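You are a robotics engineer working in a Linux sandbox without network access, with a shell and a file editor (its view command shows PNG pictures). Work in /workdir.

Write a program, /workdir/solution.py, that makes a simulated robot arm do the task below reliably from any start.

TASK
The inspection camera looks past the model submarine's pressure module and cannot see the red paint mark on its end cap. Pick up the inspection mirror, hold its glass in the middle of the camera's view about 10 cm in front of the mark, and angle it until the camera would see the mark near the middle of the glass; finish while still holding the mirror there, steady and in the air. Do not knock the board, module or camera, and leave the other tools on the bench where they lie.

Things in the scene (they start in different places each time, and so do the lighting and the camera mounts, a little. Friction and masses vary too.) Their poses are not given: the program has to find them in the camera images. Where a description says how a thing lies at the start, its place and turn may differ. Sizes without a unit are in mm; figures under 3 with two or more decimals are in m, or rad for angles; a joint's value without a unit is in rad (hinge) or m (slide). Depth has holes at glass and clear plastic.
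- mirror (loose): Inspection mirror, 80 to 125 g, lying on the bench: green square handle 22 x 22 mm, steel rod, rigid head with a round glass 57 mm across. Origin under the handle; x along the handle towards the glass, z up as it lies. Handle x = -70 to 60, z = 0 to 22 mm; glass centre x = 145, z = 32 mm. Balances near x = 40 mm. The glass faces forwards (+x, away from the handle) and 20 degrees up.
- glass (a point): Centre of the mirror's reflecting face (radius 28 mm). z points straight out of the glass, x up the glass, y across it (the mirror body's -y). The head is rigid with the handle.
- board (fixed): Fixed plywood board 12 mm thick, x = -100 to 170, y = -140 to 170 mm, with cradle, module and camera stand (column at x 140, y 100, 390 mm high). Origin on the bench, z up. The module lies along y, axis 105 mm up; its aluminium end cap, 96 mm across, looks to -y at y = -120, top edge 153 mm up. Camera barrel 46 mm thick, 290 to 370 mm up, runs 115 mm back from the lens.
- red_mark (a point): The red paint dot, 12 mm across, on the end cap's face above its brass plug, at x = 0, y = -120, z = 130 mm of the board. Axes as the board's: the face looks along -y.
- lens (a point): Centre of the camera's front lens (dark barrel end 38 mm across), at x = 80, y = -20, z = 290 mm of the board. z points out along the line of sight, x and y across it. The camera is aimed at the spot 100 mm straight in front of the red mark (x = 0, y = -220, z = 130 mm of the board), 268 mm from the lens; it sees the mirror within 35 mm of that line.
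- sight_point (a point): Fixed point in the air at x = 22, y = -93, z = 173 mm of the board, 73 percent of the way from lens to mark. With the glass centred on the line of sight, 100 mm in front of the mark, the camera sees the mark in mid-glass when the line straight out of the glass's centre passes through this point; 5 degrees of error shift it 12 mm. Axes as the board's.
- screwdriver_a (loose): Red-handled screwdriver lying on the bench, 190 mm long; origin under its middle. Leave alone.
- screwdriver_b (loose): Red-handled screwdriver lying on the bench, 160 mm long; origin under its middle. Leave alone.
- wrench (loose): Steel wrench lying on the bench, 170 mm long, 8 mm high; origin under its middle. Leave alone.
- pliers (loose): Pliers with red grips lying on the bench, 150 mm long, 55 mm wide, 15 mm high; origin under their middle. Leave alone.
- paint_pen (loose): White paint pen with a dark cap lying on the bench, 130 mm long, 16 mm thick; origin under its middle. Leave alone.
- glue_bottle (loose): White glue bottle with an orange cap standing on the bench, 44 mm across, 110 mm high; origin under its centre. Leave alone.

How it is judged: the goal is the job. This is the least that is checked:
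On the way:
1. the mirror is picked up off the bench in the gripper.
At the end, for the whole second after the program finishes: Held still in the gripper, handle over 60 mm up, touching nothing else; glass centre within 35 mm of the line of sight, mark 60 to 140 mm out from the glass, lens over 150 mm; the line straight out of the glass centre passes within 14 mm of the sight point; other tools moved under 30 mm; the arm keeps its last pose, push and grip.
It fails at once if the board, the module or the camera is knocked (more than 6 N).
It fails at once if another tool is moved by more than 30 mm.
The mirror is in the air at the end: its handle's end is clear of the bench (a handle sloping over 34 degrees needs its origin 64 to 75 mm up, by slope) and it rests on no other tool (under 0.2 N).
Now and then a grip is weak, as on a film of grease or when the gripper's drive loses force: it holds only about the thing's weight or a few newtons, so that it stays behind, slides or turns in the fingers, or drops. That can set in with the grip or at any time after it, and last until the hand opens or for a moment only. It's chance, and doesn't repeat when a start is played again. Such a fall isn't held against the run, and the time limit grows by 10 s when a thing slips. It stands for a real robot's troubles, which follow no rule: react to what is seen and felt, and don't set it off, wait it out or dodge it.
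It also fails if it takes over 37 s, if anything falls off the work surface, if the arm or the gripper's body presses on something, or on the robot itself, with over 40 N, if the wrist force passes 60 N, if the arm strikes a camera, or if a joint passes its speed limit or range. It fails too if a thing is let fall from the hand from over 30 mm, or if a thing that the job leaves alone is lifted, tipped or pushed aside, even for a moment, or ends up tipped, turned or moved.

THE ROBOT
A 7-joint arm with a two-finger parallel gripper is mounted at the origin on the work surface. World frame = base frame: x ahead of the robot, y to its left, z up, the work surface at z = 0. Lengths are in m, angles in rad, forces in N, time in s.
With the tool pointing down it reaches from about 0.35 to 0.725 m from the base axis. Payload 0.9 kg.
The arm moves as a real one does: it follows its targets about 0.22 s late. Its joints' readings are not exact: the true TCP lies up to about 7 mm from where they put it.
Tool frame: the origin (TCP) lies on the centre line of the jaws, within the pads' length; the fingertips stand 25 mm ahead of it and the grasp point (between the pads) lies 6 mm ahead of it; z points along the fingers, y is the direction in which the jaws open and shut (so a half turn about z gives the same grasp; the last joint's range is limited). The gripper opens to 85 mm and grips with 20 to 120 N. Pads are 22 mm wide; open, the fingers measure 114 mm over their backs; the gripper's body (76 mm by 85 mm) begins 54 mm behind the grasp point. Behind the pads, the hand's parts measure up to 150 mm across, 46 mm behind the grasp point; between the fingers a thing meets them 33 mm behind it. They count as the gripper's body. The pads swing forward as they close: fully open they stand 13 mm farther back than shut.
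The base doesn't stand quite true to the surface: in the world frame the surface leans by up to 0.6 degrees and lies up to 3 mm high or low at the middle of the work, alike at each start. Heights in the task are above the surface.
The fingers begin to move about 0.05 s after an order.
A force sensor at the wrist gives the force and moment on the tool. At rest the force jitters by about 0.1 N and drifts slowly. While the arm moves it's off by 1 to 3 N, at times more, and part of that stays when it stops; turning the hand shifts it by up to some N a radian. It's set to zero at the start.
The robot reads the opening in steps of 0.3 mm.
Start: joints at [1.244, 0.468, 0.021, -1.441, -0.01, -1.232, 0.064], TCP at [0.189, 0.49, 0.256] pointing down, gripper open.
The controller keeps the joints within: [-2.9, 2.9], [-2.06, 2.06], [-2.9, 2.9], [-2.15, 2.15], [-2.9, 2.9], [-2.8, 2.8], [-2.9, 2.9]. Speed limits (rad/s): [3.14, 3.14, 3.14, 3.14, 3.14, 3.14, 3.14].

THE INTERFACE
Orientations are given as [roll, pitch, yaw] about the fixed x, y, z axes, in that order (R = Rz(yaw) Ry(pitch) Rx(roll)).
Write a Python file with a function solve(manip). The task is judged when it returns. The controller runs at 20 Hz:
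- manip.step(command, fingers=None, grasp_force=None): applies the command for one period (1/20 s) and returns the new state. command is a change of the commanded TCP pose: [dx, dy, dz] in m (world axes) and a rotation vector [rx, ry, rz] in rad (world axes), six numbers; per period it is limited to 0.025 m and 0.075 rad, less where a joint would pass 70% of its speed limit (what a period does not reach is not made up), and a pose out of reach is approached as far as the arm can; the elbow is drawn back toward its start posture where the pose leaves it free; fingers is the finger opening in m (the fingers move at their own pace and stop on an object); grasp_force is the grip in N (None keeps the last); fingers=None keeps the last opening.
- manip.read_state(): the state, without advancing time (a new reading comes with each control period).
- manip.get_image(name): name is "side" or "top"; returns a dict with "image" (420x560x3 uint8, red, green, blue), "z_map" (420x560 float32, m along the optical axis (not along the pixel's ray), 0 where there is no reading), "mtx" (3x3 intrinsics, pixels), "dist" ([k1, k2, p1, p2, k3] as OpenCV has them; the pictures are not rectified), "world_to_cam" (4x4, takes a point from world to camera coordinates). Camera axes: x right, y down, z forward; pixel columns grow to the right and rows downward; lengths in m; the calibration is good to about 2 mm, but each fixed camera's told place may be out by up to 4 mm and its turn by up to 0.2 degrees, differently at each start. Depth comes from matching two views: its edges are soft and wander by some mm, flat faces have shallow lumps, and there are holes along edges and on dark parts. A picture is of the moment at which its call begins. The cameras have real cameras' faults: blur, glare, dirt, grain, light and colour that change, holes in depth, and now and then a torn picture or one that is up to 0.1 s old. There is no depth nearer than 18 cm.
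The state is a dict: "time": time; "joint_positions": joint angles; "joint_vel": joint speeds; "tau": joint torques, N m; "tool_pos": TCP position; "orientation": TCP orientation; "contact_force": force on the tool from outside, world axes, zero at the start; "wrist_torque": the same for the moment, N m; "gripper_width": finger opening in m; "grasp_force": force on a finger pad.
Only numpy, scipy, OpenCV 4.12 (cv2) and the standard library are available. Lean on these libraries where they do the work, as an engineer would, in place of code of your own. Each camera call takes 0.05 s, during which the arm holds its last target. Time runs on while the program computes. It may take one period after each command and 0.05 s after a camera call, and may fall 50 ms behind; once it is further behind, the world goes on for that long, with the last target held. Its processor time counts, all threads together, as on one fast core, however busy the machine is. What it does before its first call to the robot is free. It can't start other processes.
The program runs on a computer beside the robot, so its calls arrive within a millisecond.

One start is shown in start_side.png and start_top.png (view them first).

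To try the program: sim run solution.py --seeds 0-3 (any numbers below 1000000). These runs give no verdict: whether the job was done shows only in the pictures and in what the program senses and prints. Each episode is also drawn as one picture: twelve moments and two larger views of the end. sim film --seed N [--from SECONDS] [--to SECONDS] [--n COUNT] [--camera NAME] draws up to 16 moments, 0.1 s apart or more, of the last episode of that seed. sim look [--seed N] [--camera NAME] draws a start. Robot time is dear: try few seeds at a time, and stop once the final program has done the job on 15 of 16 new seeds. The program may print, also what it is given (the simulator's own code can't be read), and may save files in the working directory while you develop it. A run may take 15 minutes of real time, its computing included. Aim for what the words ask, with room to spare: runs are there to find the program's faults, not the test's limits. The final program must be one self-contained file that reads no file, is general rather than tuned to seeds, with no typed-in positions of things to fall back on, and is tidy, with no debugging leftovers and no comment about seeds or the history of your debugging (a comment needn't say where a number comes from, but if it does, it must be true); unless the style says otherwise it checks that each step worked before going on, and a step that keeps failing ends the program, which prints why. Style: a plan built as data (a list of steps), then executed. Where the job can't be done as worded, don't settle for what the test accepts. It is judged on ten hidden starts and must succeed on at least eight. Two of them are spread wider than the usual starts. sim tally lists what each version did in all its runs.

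View /workdir/start_side.png

View /workdir/start_top.png

```bash
cd /workdir; ls -la; sim --help; sim run --help; sim look --help; sim film --help; nproc; python3 -V
```

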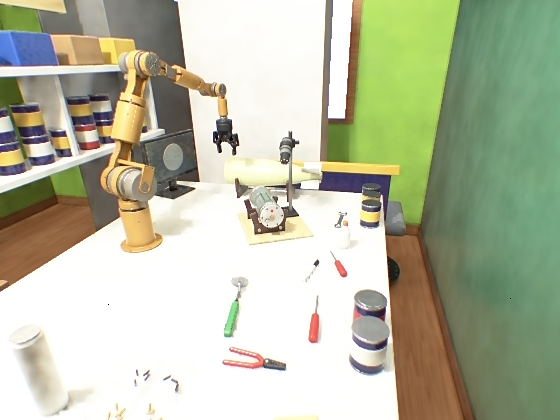

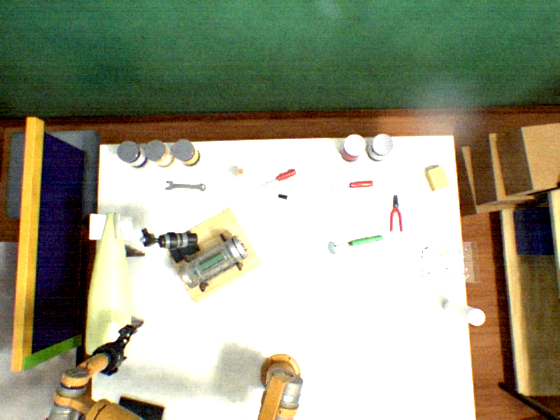

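```text
total 508
drwxr-xr-x  3 agent agent   4096 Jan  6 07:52 .
drwxr-xr-x 23 root  root    4096 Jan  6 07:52 ..
drwxr-xr-x  2 agent agent   4096 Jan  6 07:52 pics
-rw-r--r--  1 agent agent 219065 Jan  1  1970 start_side.png
-rw-r--r--  1 agent agent 285718 Jan  1  1970 start_top.png
usage: sim [-h] {run,look,film,tally} ...

positional arguments:
  {run,look,film,tally}

options:
  -h, --help            show this help message and exit
usage: sim run [-h] [--seeds SEEDS] [--film] program

positional arguments:
  program

options:
  -h, --help     show this help message and exit
  --seeds SEEDS
  --film
usage: sim look [-h] [--seed SEED] [--camera CAMERA]

options:
  -h, --help       show this help message and exit
  --seed SEED
  --camera CAMERA
usage: sim film [-h] [--seed SEED] [--from START] [--to STOP] [--n N]
                [--camera CAMERA]

options:
  -h, --help       show this help message and exit
  --seed SEED
  --from START
  --to STOP
  --n N
  --camera CAMERA
4
Python 3.13.15
```

```bash
cd /workdir; mkdir -p data; cat > cap.py <<'E'
import numpy as np, pickle, os, time
def solve(manip):
    s=manip.read_state(); print(s)
    d={'state':s,'top':[],'side':[]}
    for i in range(5):
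        for n in ('top','side'):
            d[n].append(manip.get_image(n))
    k=len(os.listdir('/workdir/data'))
    pickle.dump(d,open('/workdir/data/cap_%d.pkl'%time.time_ns(),'wb'))
    for n in ('top','side'):
        print(n,d[n][0]['mtx'],d[n][0]['dist'],np.linalg.inv(d[n][0]['world_to_cam']))
E
sim run cap.py --seeds 0-5; ls -la data pics; sim tally
```

```text
seed 0: ran (1.8 s)
  peaks (forces smoothed over 0.04 s; joint_speed as a share of its limit): {'wrist_N': 0.07, 'joint_speed': 0.0}
  printed:
    {'time': 0.0, 'joint_positions': array([ 1.24438846,  0.46904738,  0.02056245, -1.44199961, -0.00968812,
           -1.23201395,  0.06440906]), 'joint_vel': array([-0.00081111, -0.000598  , -0.00057422,  0.00458486,  0.0002769 ,
            0.00185652,  0.00024601]), 'tau': array([ 1.58041103e-01, -2.13534646e+01, -8.66832120e-01,  1.05650093e+01,
           -4.80570857e-01,  9.00076504e-03,  7.38839835e-03]), 'tool_pos': array([0.18909452, 0.48947097, 0.2557151 ]), 'orientation': array([-3.14151888e+00,  1.37527519e-03,  1.20205718e+00]), 'contact_force': array([0., 0., 0.]), 'wrist_torque': array([-0.00339271, -0.00219453, -0.00510317]), 'grasp_force': 0.0, 'gripper_width': 0.085365}
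    top [[342.97375   0.      283.70875]
     [  0.      342.57125 212.5975 ]
     [  0.        0.        1.     ]] [-5.293e-02  5.821e-02  7.000e-05  2.400e-04 -1.911e-02] [[-0.00593986 -0.99291018  0.11871858  0.46028823]
     [-0.99997414  0.00541641 -0.00473129 -0.04648942]
     [ 0.00405472 -0.11874361 -0.99291667  1.37674962]
     [ 0.          0.          0.          1.        ]]
    side [[349.2125   0.     282.475 ]
     [  0.     349.2125 219.125 ]
     [  0.       0.       1.    ]] [0.0277 0.     0.     0.     0.    ] [[ 0.97447815  0.1090615  -0.19620887  0.82986574]
     [ 0.22378806 -0.40328105  0.88728986 -1.06064129]
     [ 0.01764184 -0.90855379 -0.41739524  0.65888655]
     [ 0.          0.          0.          1.        ]]
seed 1: ran (1.8 s)
  peaks (forces smoothed over 0.04 s; joint_speed as a share of its limit): {'wrist_N': 0.07, 'joint_speed': 0.0}
  printed:
    {'time': 0.0, 'joint_positions': array([ 1.2443943 ,  0.46905272,  0.02055432, -1.44200542, -0.00968647,
           -1.23199851,  0.06439753]), 'joint_vel': array([-0.00067772, -0.00025924,  0.00116613,  0.00537399,  0.0003914 ,
            0.00116412,  0.00050735]), 'tau': array([ 1.59119953e-01, -2.13454370e+01, -8.62972929e-01,  1.05745653e+01,
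           -4.73419916e-01,  1.20839507e-02,  7.26270672e-03]), 'tool_pos': array([0.18909521, 0.48947225, 0.25571069]), 'orientation': array([-3.14152059e+00,  1.37095639e-03,  1.20206678e+00]), 'contact_force': array([0., 0., 0.]), 'wrist_torque': array([ 0.00503586, -0.01152181,  0.00340884]), 'grasp_force': 0.0, 'gripper_width': 0.085365}
    top [[342.97375   0.      283.70875]
     [  0.      342.57125 212.5975 ]
     [  0.        0.        1.     ]] [-5.293e-02  5.821e-02  7.000e-05  2.400e-04 -1.911e-02] [[-2.01196538e-02 -9.91660542e-01  1.27297170e-01  4.45087995e-01]
     [-9.99797577e-01  1.99637383e-02 -2.50068088e-03 -3.66229530e-02]
     [-6.15008269e-05 -1.27321715e-01 -9.91861471e-01  1.39926338e+00]
     [ 0.00000000e+00  0.00000000e+00  0.00000000e+00  1.00000000e+00]]
    side [[349.2125   0.     282.475 ]
     [  0.     349.2125 219.125 ]
     [  0.       0.       1.    ]] [0.0277 0.     0.     0.     0.    ] [[ 0.97756079  0.07451709 -0.19703325  0.82927144]
     [ 0.20989907 -0.42365609  0.88116848 -1.04607382]
     [-0.01781222 -0.90275286 -0.42979065  0.67302901]
     [ 0.          0.          0.          1.        ]]
seed 2: ran (1.8 s)
  peaks (forces smoothed over 0.04 s; joint_speed as a share of its limit): {'wrist_N': 0.07, 'joint_speed': 0.0}
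  printed:
    {'time': 0.0, 'joint_positions': array([ 1.24440215,  0.46905292,  0.02055807, -1.44200016, -0.00969282,
           -1.23199383,  0.06440142]), 'joint_vel': array([0.00066971, 0.00010472, 0.0007279 , 0.00391984, 0.0002788 ,
           0.00069868, 0.00022538]), 'tau': array([ 1.57896281e-01, -2.13528055e+01, -8.74970909e-01,  1.05649217e+01,
           -4.78371593e-01,  9.54559121e-03, -1.29479011e-03]), 'tool_pos': array([0.18909245, 0.48947738, 0.25571239]), 'orientation': array([-3.14152426e+00,  1.36092185e-03,  1.20207616e+00]), 'contact_force': array([0., 0., 0.]), 'wrist_torque': array([ 0.00126826,  0.00661661, -0.00360365]), 'grasp_force': 0.0, 'gripper_width': 0.085365}
    top [[342.97375   0.      283.70875]
     [  0.      342.57125 212.5975 ]
     [  0.        0.        1.     ]] [-5.293e-02  5.821e-02  7.000e-05  2.400e-04 -1.911e-02] [[ 0.01466492 -0.99236783  0.12243787  0.45474114]
     [-0.99950217 -0.01796991 -0.02593263 -0.01870449]
     [ 0.02793491 -0.12199662 -0.99213732  1.4023713 ]
     [ 0.          0.          0.          1.        ]]
    side [[349.2125   0.     282.475 ]
     [  0.     349.2125 219.125 ]
     [  0.       0.       1.    ]] [0.0277 0.     0.     0.     0.    ] [[ 0.97549496  0.11616259 -0.18685782  0.82483271]
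     [ 0.21920639 -0.4400642   0.87079966 -1.04332838]
     [ 0.01892491 -0.89042111 -0.45474399  0.69439364]
     [ 0.          0.          0.          1.        ]]
seed 3: ran (1.8 s)
  peaks (forces smoothed over 0.04 s; joint_speed as a share of its limit): {'wrist_N': 0.07, 'joint_speed': 0.0}
  printed:
    {'time': 0.0, 'joint_positions': array([ 1.24439649,  0.46905187,  0.02055224, -1.44200082, -0.00967862,
           -1.23200159,  0.06440326]), 'joint_vel': array([ 1.93559664e-04,  2.84748614e-04,  1.22988946e-06,  4.13222671e-03,
           -1.63142230e-04, -8.33116756e-05,  1.06420769e-04]), 'tau': array([ 1.66046453e-01, -2.13493774e+01, -8.70779754e-01,  1.05575904e+01,
           -4.78580298e-01,  1.42050492e-02,  8.93811465e-03]), 'tool_pos': array([0.18909331, 0.4894736 , 0.25571238]), 'orientation': array([-3.14151403e+00,  1.36901730e-03,  1.20205875e+00]), 'contact_force': array([0., 0., 0.]), 'wrist_torque': array([-0.00335158, -0.0046593 , -0.00712488]), 'grasp_force': 0.0, 'gripper_width': 0.085365}
    top [[342.97375   0.      283.70875]
     [  0.      342.57125 212.5975 ]
     [  0.        0.        1.     ]] [-5.293e-02  5.821e-02  7.000e-05  2.400e-04 -1.911e-02] [[ 0.0233307  -0.99525555  0.09445674  0.46799318]
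     [-0.99970856 -0.02263961  0.00838169 -0.03562422]
     [-0.00620346 -0.09462476 -0.99549368  1.40383869]
     [ 0.          0.          0.          1.        ]]
    side [[349.2125   0.     282.475 ]
     [  0.     349.2125 219.125 ]
     [  0.       0.       1.    ]] [0.0277 0.     0.     0.     0.    ] [[ 0.97470563  0.10699059 -0.19621914  0.80945942]
     [ 0.22298688 -0.40652717  0.88600932 -1.03870493]
     [ 0.01502625 -0.90735256 -0.42010182  0.65843961]
     [ 0.          0.          0.          1.        ]]
seed 4: ran (1.8 s)
  peaks (forces smoothed over 0.04 s; joint_speed as a share of its limit): {'wrist_N': 0.07, 'joint_speed': 0.0}
  printed:
    {'time': 0.0, 'joint_positions': array([ 1.24439567,  0.46905297,  0.02055642, -1.44199614, -0.00968525,
           -1.23200199,  0.0643906 ]), 'joint_vel': array([-0.00016266, -0.00062529, -0.00023753,  0.00479999,  0.00018671,
            0.00028899,  0.00010406]), 'tau': array([ 1.60777148e-01, -2.13593023e+01, -8.73713323e-01,  1.05663939e+01,
           -4.82232182e-01,  2.01138483e-02, -3.23949085e-03]), 'tool_pos': array([0.18909419, 0.4894756 , 0.25571342]), 'orientation': array([-3.14151815e+00,  1.36551911e-03,  1.20207648e+00]), 'contact_force': array([0., 0., 0.]), 'wrist_torque': array([ 0.01323388, -0.00950513,  0.01421168]), 'grasp_force': 0.0, 'gripper_width': 0.085365}
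    top [[342.97375   0.      283.70875]
     [  0.      342.57125 212.5975 ]
     [  0.        0.        1.     ]] [-5.293e-02  5.821e-02  7.000e-05  2.400e-04 -1.911e-02] [[ 0.01339324 -0.99142367  0.12999897  0.44570213]
     [-0.99984958 -0.01184589  0.01266878 -0.04942622]
     [-0.01102018 -0.1301491  -0.99143319  1.40355879]
     [ 0.          0.          0.          1.        ]]
    side [[349.2125   0.     282.475 ]
     [  0.     349.2125 219.125 ]
     [  0.       0.       1.    ]] [0.0277 0.     0.     0.     0.    ] [[ 0.96583799  0.11884492 -0.23028866  0.84488877]
     [ 0.25896985 -0.40981343  0.87463568 -1.07249679]
     [ 0.00957062 -0.90439418 -0.42659063  0.68768967]
     [ 0.          0.          0.          1.        ]]
seed 5: ran (1.8 s)
  peaks (forces smoothed over 0.04 s; joint_speed as a share of its limit): {'wrist_N': 0.07, 'joint_speed': 0.0}
  printed:
    {'time': 0.0, 'joint_positions': array([ 1.24439693,  0.46904678,  0.0205549 , -1.44200972, -0.00968414,
           -1.23200932,  0.06438883]), 'joint_vel': array([-0.00034634, -0.00102881,  0.00045863,  0.00457064,  0.00023894,
           -0.00067877, -0.00042482]), 'tau': array([ 1.64125467e-01, -2.13612521e+01, -8.66355841e-01,  1.05538954e+01,
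           -4.83680793e-01,  7.55193373e-03,  1.06643669e-02]), 'tool_pos': array([0.18909166, 0.48946857, 0.2557123 ]), 'orientation': array([-3.14151882e+00,  1.38024038e-03,  1.20207791e+00]), 'contact_force': array([0., 0., 0.]), 'wrist_torque': array([-0.00111841,  0.00299364,  0.00479884]), 'grasp_force': 0.0, 'gripper_width': 0.085365}
    top [[342.97375   0.      283.70875]
     [  0.      342.57125 212.5975 ]
     [  0.        0.        1.     ]] [-5.293e-02  5.821e-02  7.000e-05  2.400e-04 -1.911e-02] [[-0.01494665 -0.99338557  0.11384953  0.45406695]
     [-0.9997222   0.01277168 -0.01980942 -0.0241458 ]
     [ 0.01822434 -0.11411399 -0.99330049  1.39065104]
     [ 0.          0.          0.          1.        ]]
    side [[349.2125   0.     282.475 ]
     [  0.     349.2125 219.125 ]
     [  0.       0.       1.    ]] [0.0277 0.     0.     0.     0.    ] [[ 0.97829758  0.07208465 -0.19426178  0.81336509]
     [ 0.20659698 -0.41110177  0.88786993 -1.0491795 ]
     [-0.01585957 -0.90873491 -0.41707234  0.67725299]
     [ 0.          0.          0.          1.        ]]
6 run
data:
total 96512
drwxr-xr-x 2 agent agent     4096 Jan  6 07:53 .
drwxr-xr-x 4 agent agent     4096 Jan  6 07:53 ..
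-rw-r--r-- 1 agent agent 16469309 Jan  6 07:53 cap_1799222005169884837.pkl
-rw-r--r-- 1 agent agent 16469309 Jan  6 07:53 cap_1799222005198794525.pkl
-rw-r--r-- 1 agent agent 16469309 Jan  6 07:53 cap_1799222005280196810.pkl
-rw-r--r-- 1 agent agent 16469309 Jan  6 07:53 cap_1799222005642955418.pkl
-rw-r--r-- 1 agent agent 16469309 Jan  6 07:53 cap_1799222011282332132.pkl
-rw-r--r-- 1 agent agent 16469309 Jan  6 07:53 cap_1799222011452956862.pkl

pics:
total 8
drwxr-xr-x 2 agent agent 4096 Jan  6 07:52 .
drwxr-xr-x 4 agent agent 4096 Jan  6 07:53 ..
version 1, cap.py: 6 runs, on seeds 0-5; peak wrist force 0 N, highest fall 0 mm, largest shift of a thing to be left alone 0 mm
The program as it stands hasn't run.
```

```bash
cd /workdir; cat > v.py <<'E'
import pickle,glob,cv2,numpy as np
fs=sorted(glob.glob('data/cap*.pkl'))
D=[pickle.load(open(f,'rb')) for f in fs]
for n in('top','side'):
    ims=[cv2.cvtColor(d[n][0]['image'],cv2.COLOR_RGB2BGR) for d in D]
    cv2.imwrite(f'pics/all_{n}.png',np.vstack([np.hstack(ims[:3]),np.hstack(ims[3:6])]))
for d in D: print(np.linalg.inv(d['top'][0]['world_to_cam'])[:3,3])
E
python3 v.py; python3 -c "import matplotlib; print(matplotlib.__version__)"; pip list 2>/dev/null
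```

View /workdir/pics/all_top.png

View /workdir/pics/all_side.png

```text
[ 0.45474114 -0.01870449  1.4023713 ]
[ 0.46799318 -0.03562422  1.40383869]
[ 0.445088   -0.03662295  1.39926338]
[ 0.46028823 -0.04648942  1.37674962]
[ 0.45406695 -0.0241458   1.39065104]
[ 0.44570213 -0.04942622  1.40355879]
Traceback (most recent call last):
  File "<string>", line 1, in <module>
    import matplotlib; print(matplotlib.__version__)
    ^^^^^^^^^^^^^^^^^
ModuleNotFoundError: No module named 'matplotlib'
```

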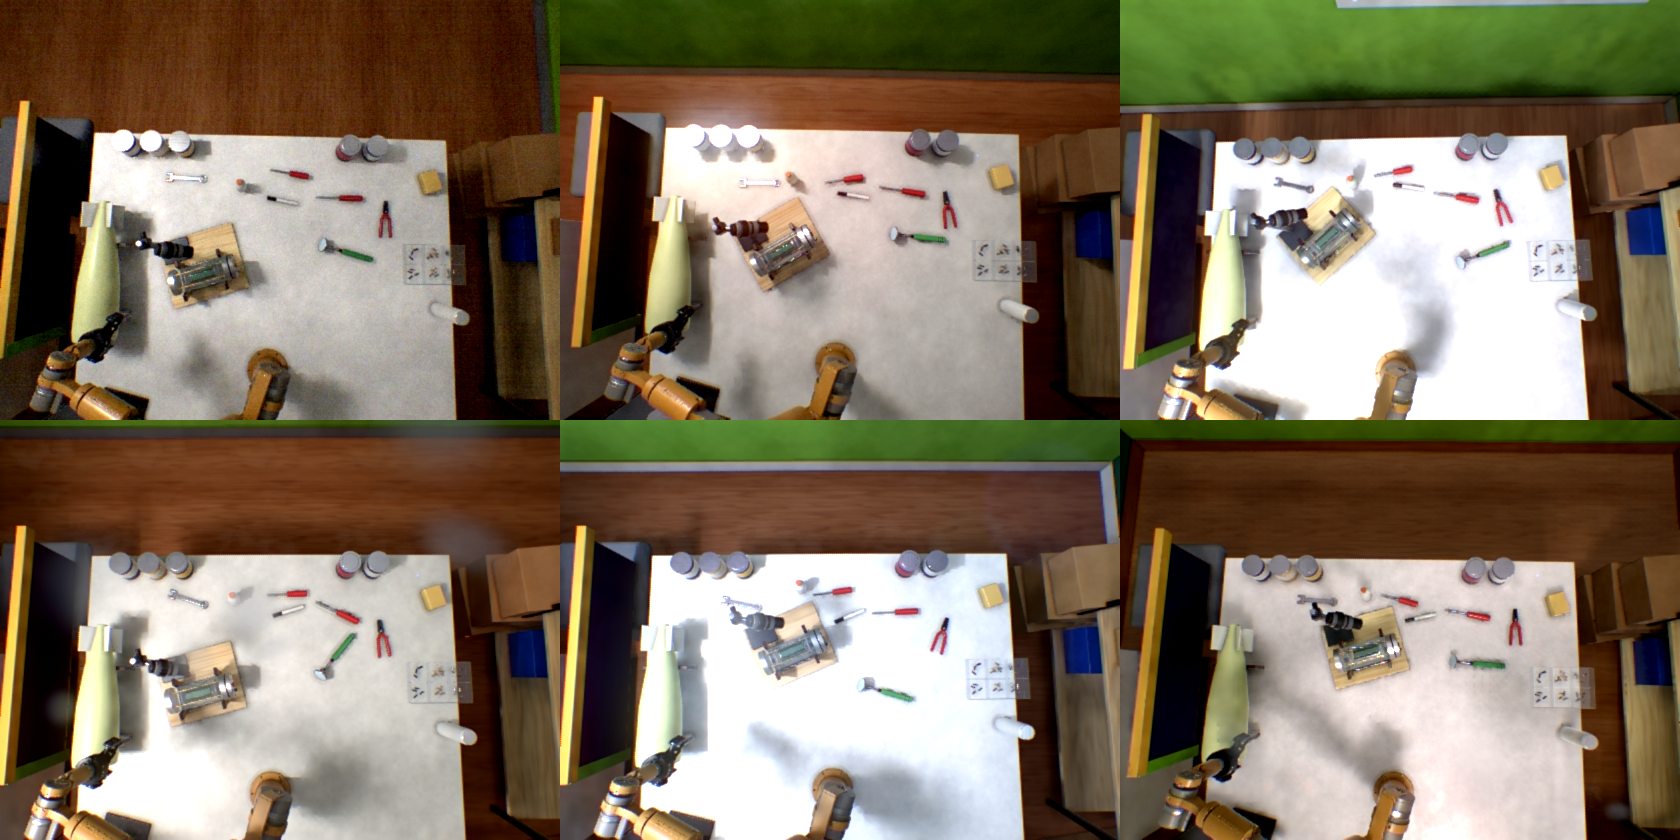

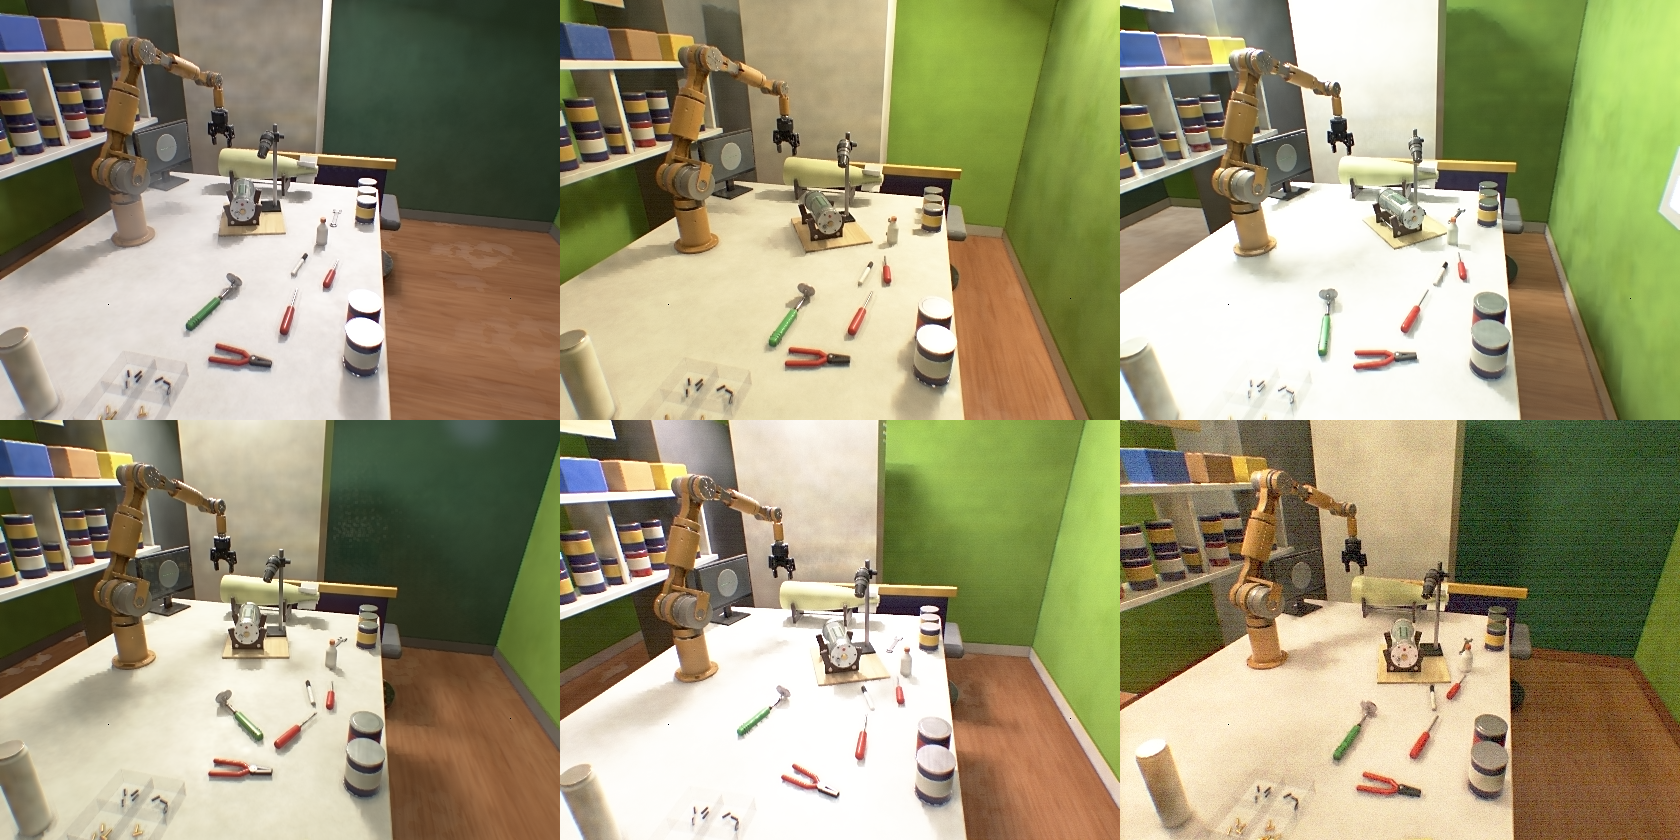

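```bash
cd /workdir; cat > common.py <<'E'
import pickle,glob,cv2,numpy as np
def load(): return [pickle.load(open(f,'rb')) for f in sorted(glob.glob('data/cap*.pkl'))]
def cloud(f,z=None):
    z=f['z_map'] if z is None else z
    h,w=z.shape
    u,v=np.meshgrid(np.arange(w),np.arange(h))
    n=cv2.undistortPoints(np.stack([u,v],-1).reshape(-1,1,2).astype(np.float64),f['mtx'],np.array(f['dist'])).reshape(h,w,2)
    P=np.dstack([n*z[...,None],z])
    T=np.linalg.inv(f['world_to_cam'])
    return P@T[:3,:3].T+T[:3,3]
E
cat > v.py <<'E'
from common import *
D=load()
rows=[]
for k in (0,2,5):
  d=D[k];r=[]
  for n,(x0,y0,w,h) in (('top',(120,160,280,160)),('side',(160,110,210,250))):
    f=d[n][0];P=cloud(f)
    im=np.median([g['image'] for g in d[n]],0).astype(np.uint8)[...,::-1]
    hm=cv2.applyColorMap(np.clip((P[...,2]+.02)/.2*255,0,255).astype(np.uint8),cv2.COLORMAP_TURBO);hm[f['z_map']==0]=0
    a=np.hstack([im[y0:y0+h,x0:x0+w],hm[y0:y0+h,x0:x0+w]])
    r.append(cv2.resize(a,None,fx=3.4,fy=3.4,interpolation=cv2.INTER_NEAREST))
  rows.append(r)
cv2.imwrite('pics/zt.png',np.vstack([r[0] for r in rows]))
cv2.imwrite('pics/zs.png',np.vstack([r[1] for r in rows[:2]]))
for d in D:
  for n in ('top','side'):
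    Z=np.array([g['z_map'] for g in d[n]]); P=cloud(d[n][0])
    m=(Z>0).all(0)&(abs(P[...,2])<.015)&(P[...,0]>.1)&(P[...,0]<.7)&(abs(P[...,1])<.5)
    A=np.c_[P[m][:,:2]-[.45,0],np.ones(m.sum())];c=np.linalg.lstsq(A,P[m][:,2],rcond=None)[0]
    print(n,'temporal',Z.std(0)[m].mean().round(4),'plane',c.round(4),'res',(A@c-P[m][:,2]).std().round(4))
E
python3 v.py
```

View /workdir/pics/zt.png

View /workdir/pics/zs.png

```text
top temporal 0.0026 plane [ 0.0099 -0.0007  0.0056] res 0.0038
side temporal 0.0029 plane [ 0.0131  0.0009 -0.0013] res 0.0038
top temporal 0.0027 plane [ 0.0104 -0.0031  0.0029] res 0.0041
side temporal 0.0027 plane [ 0.012  -0.0039 -0.0015] res 0.0036
top temporal 0.0026 plane [0.0086 0.0029 0.003 ] res 0.0038
side temporal 0.0028 plane [0.0094 0.0009 0.0014] res 0.0036
top temporal 0.0025 plane [ 0.0063 -0.001   0.007 ] res 0.0034
side temporal 0.0029 plane [0.0075 0.0007 0.0032] res 0.0032
top temporal 0.0026 plane [ 0.0124  0.0001 -0.006 ] res 0.0046
side temporal 0.0028 plane [0.0133 0.0001 0.0039] res 0.0032
top temporal 0.0027 plane [ 0.0111 -0.0019 -0.0018] res 0.0044
side temporal 0.0029 plane [0.0115 0.0033 0.0023] res 0.0034
```

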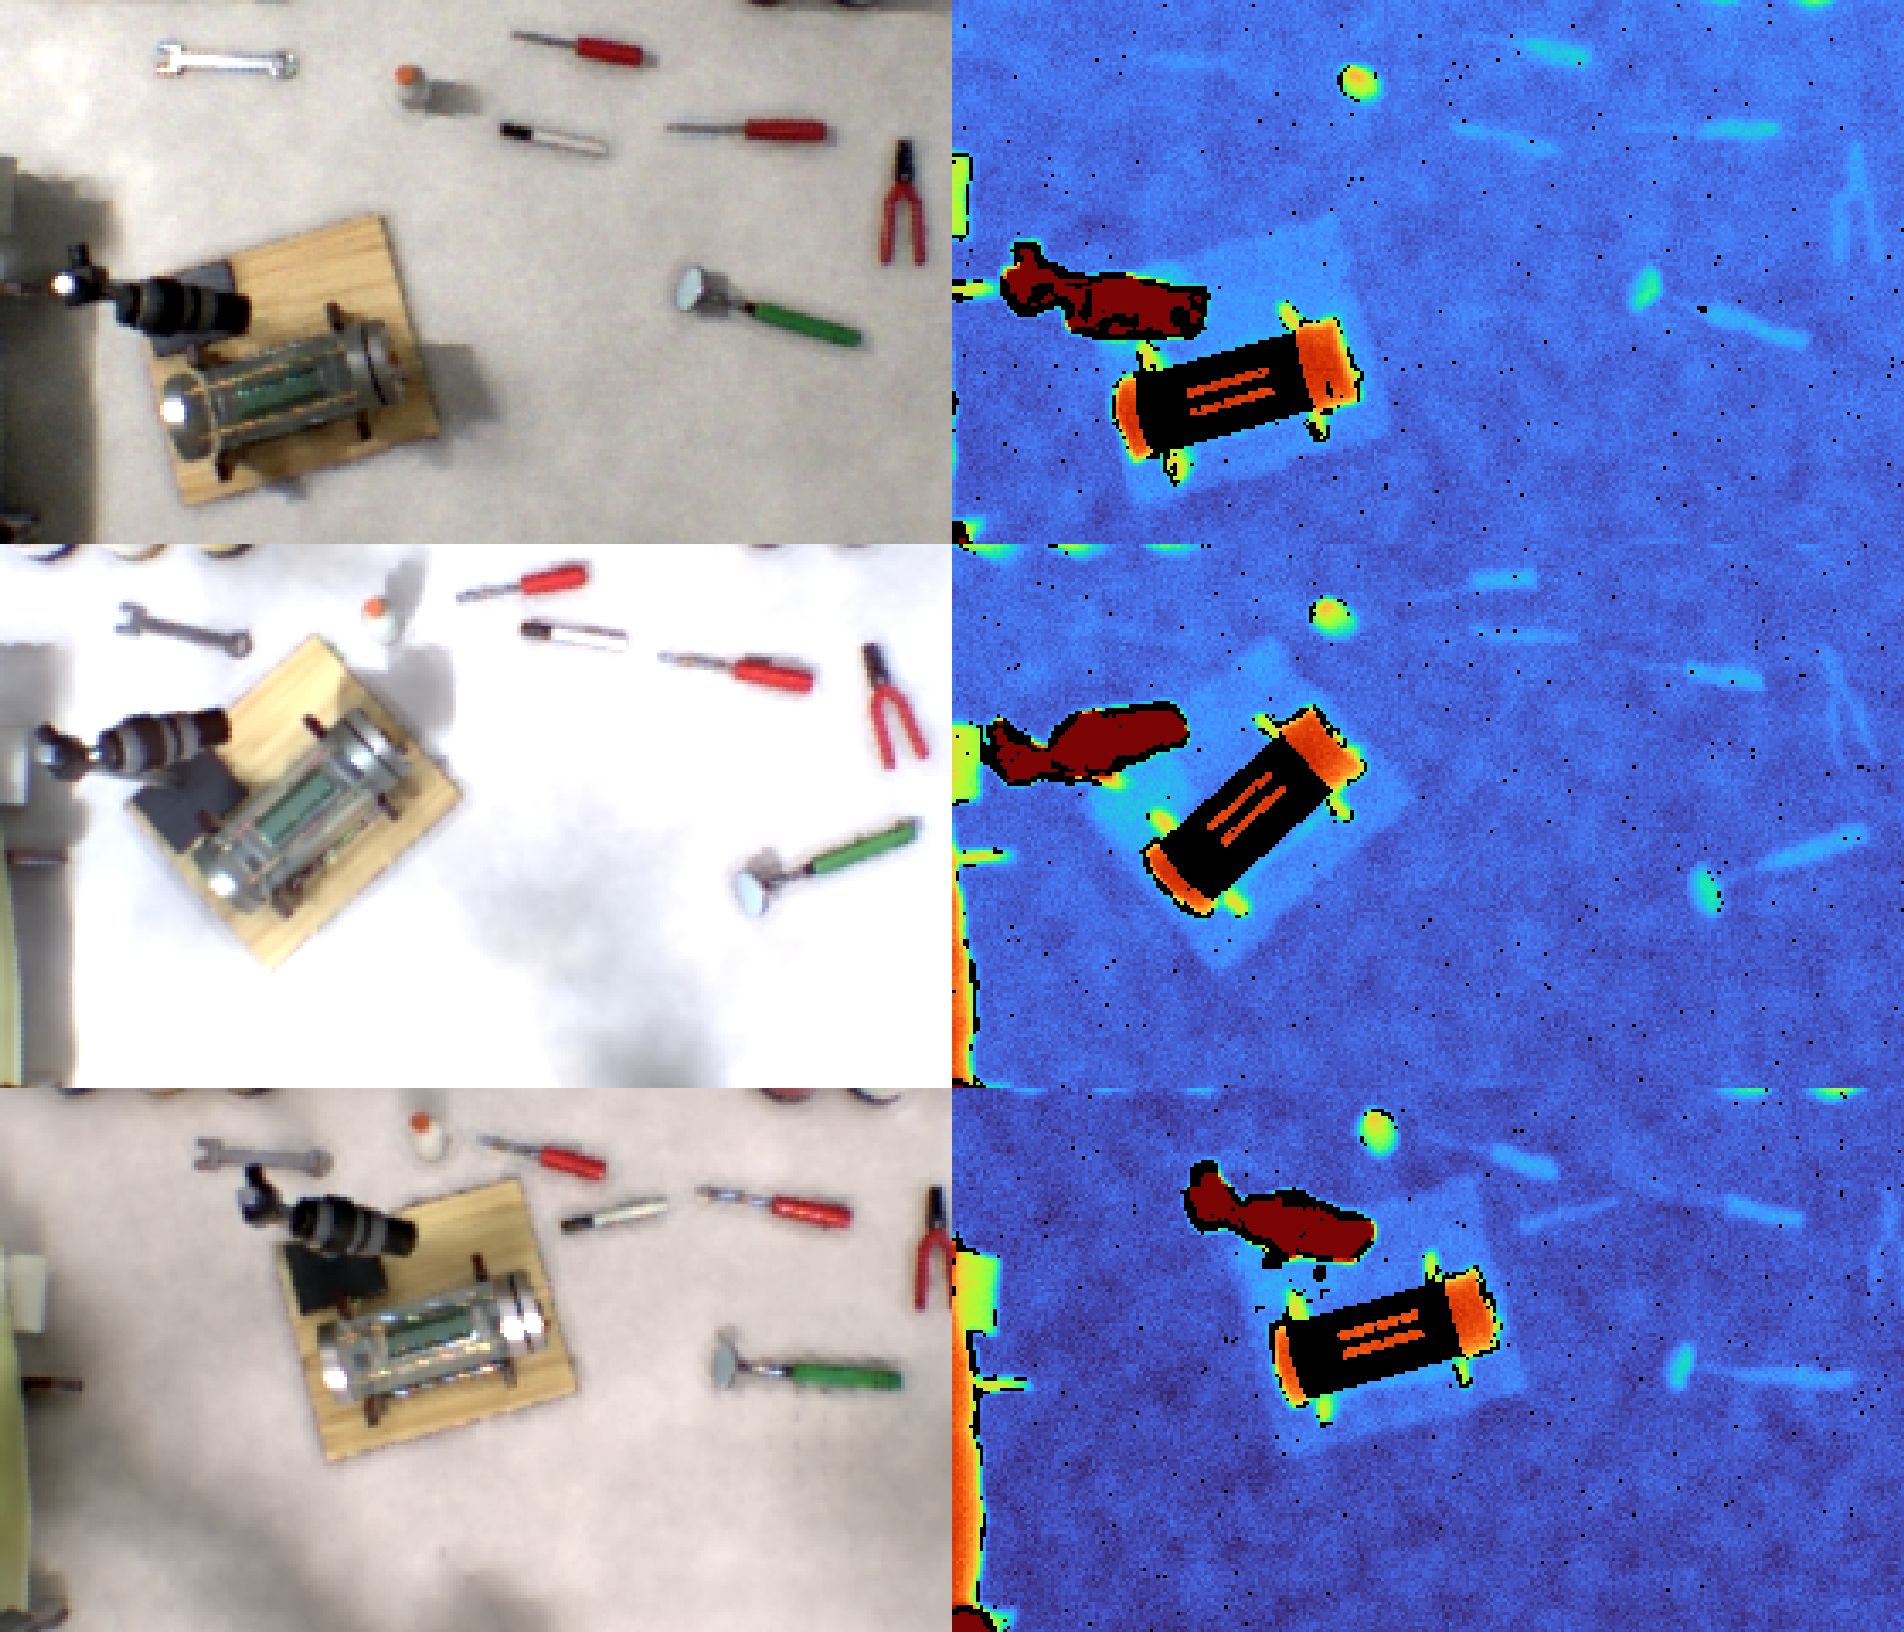

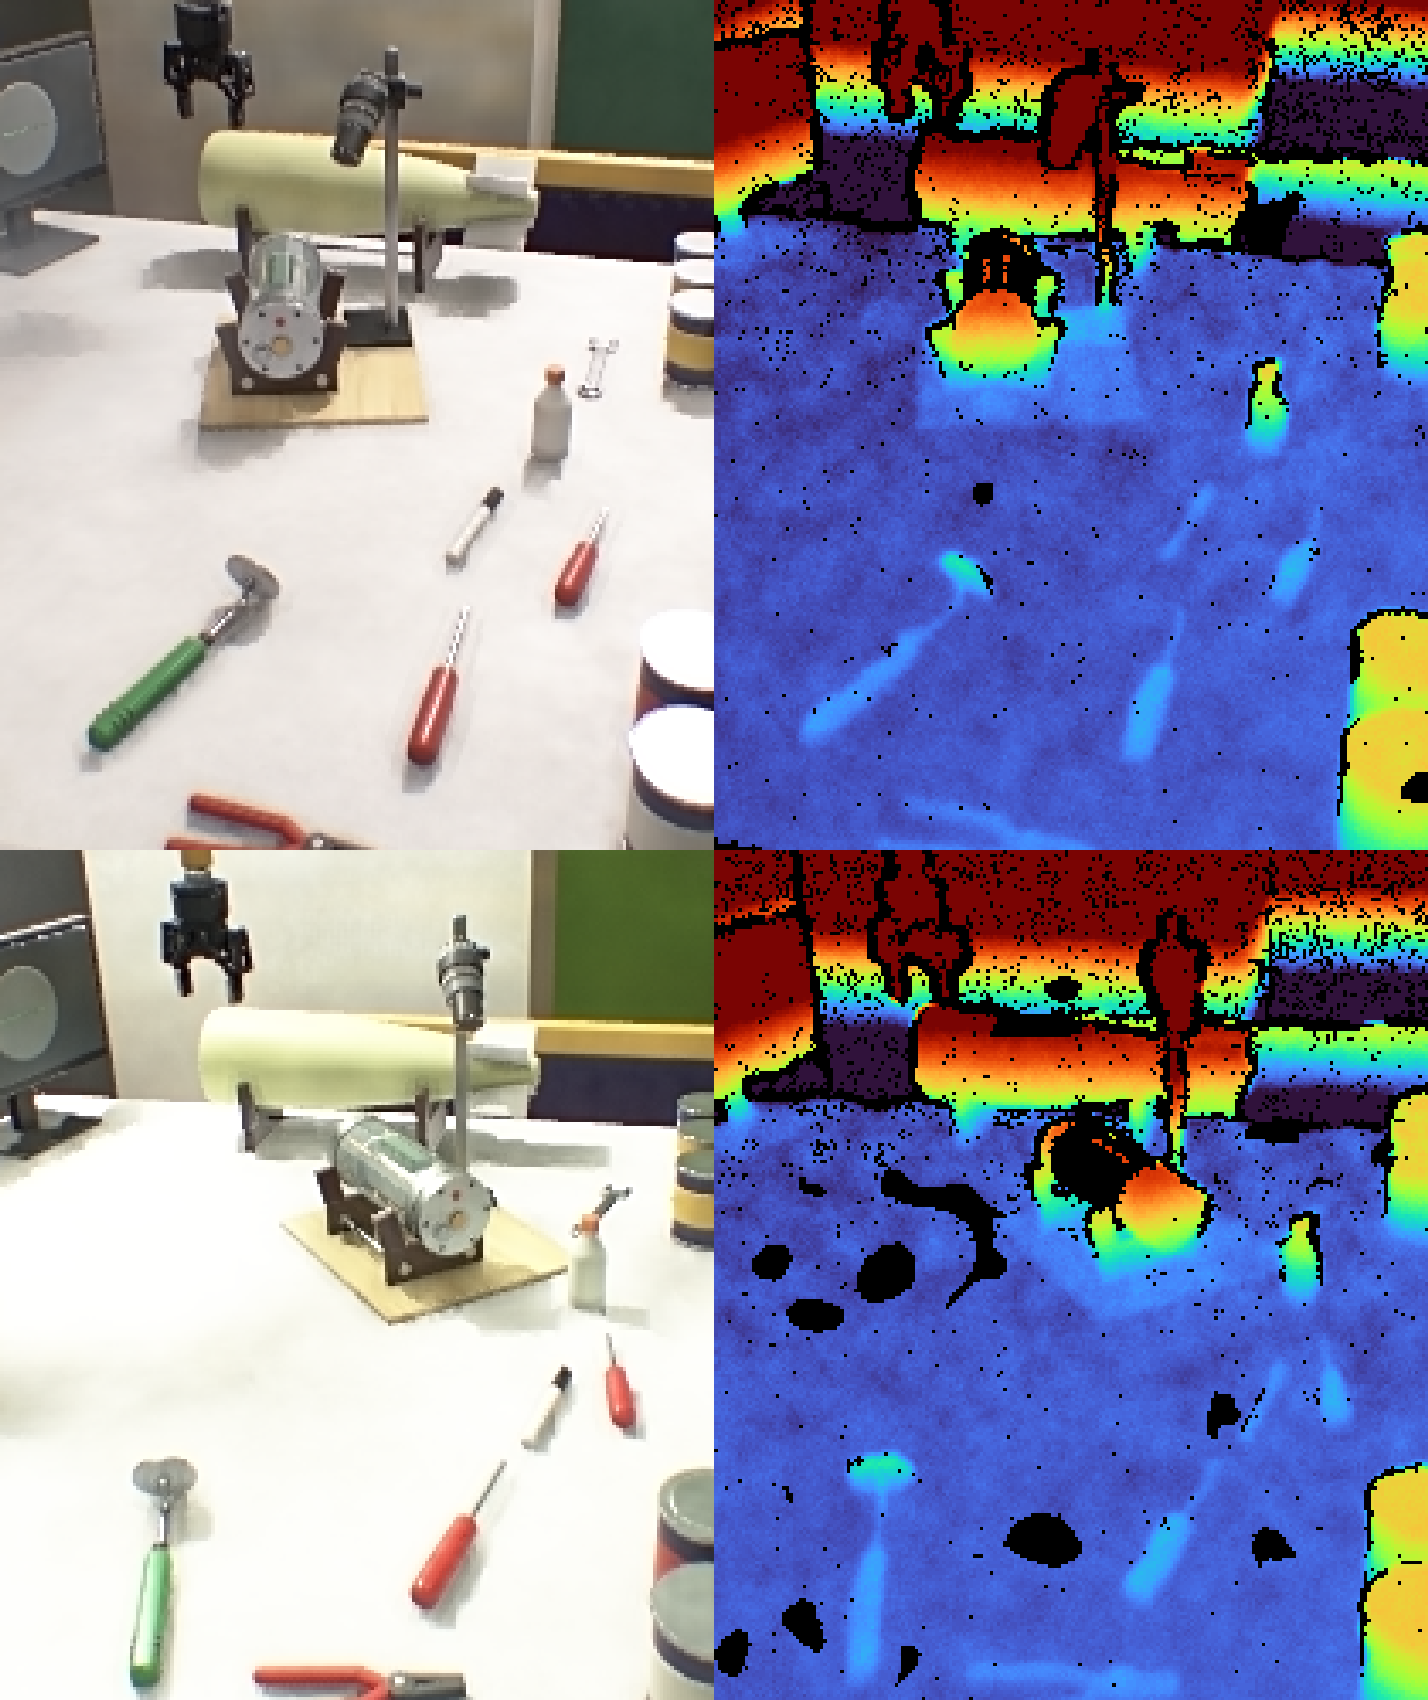

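```bash
cd /workdir; sim look --seed 0 --camera x 2>&1 | tail -3; cat > v.py <<'E'
from common import *
D=load()
rows=[]
for k in (0,2,3,5):
  d=D[k];r=[]
  for n,(x0,y0,w,h) in (('top',(130,170,270,140)),('side',(180,170,190,140))):
    im=np.mean([g['image'] for g in d[n]],0).astype(np.float32)[y0:y0+h,x0:x0+w]
    s=im.sum(2)+30
    wood=(im[...,0]-im[...,2])/s; gr=(im[...,1]-np.maximum(im[...,0],im[...,2]))/s; red=(im[...,0]-im[...,1])/s
    a=np.dstack([wood*4+.2,gr*4+.2,red*4+.2])
    r.append(cv2.resize(np.clip(a*255,0,255).astype(np.uint8),None,fx=3.5,fy=3,interpolation=cv2.INTER_NEAREST))
  rows.append(np.hstack(r))
cv2.imwrite('pics/zt.png',np.vstack(rows))
for d in D:
  print([[round(float(np.abs(g['image'].astype(float)-d[n][0]['image']).mean()),1) for g in d[n]] for n in('top','side')])
E
python3 v.py
```

View /workdir/pics/zt.png

```text
refused: cameras: side, top
[[0.0, 9.7, 6.7, 11.2, 7.5], [0.0, 0.5, 0.5, 0.6, 0.5]]
[[0.0, 1.2, 5.4, 1.3, 3.3], [0.0, 1.6, 1.6, 1.6, 1.6]]
[[0.0, 7.3, 0.4, 0.4, 0.4], [0.0, 1.9, 3.0, 3.3, 2.4]]
[[0.0, 0.4, 0.9, 3.4, 3.2], [0.0, 0.4, 0.4, 0.4, 0.4]]
[[0.0, 0.5, 4.2, 0.3, 0.3], [0.0, 2.4, 2.4, 2.4, 2.4]]
[[0.0, 5.0, 8.0, 11.5, 7.0], [0.0, 11.6, 12.0, 12.1, 11.7]]
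```

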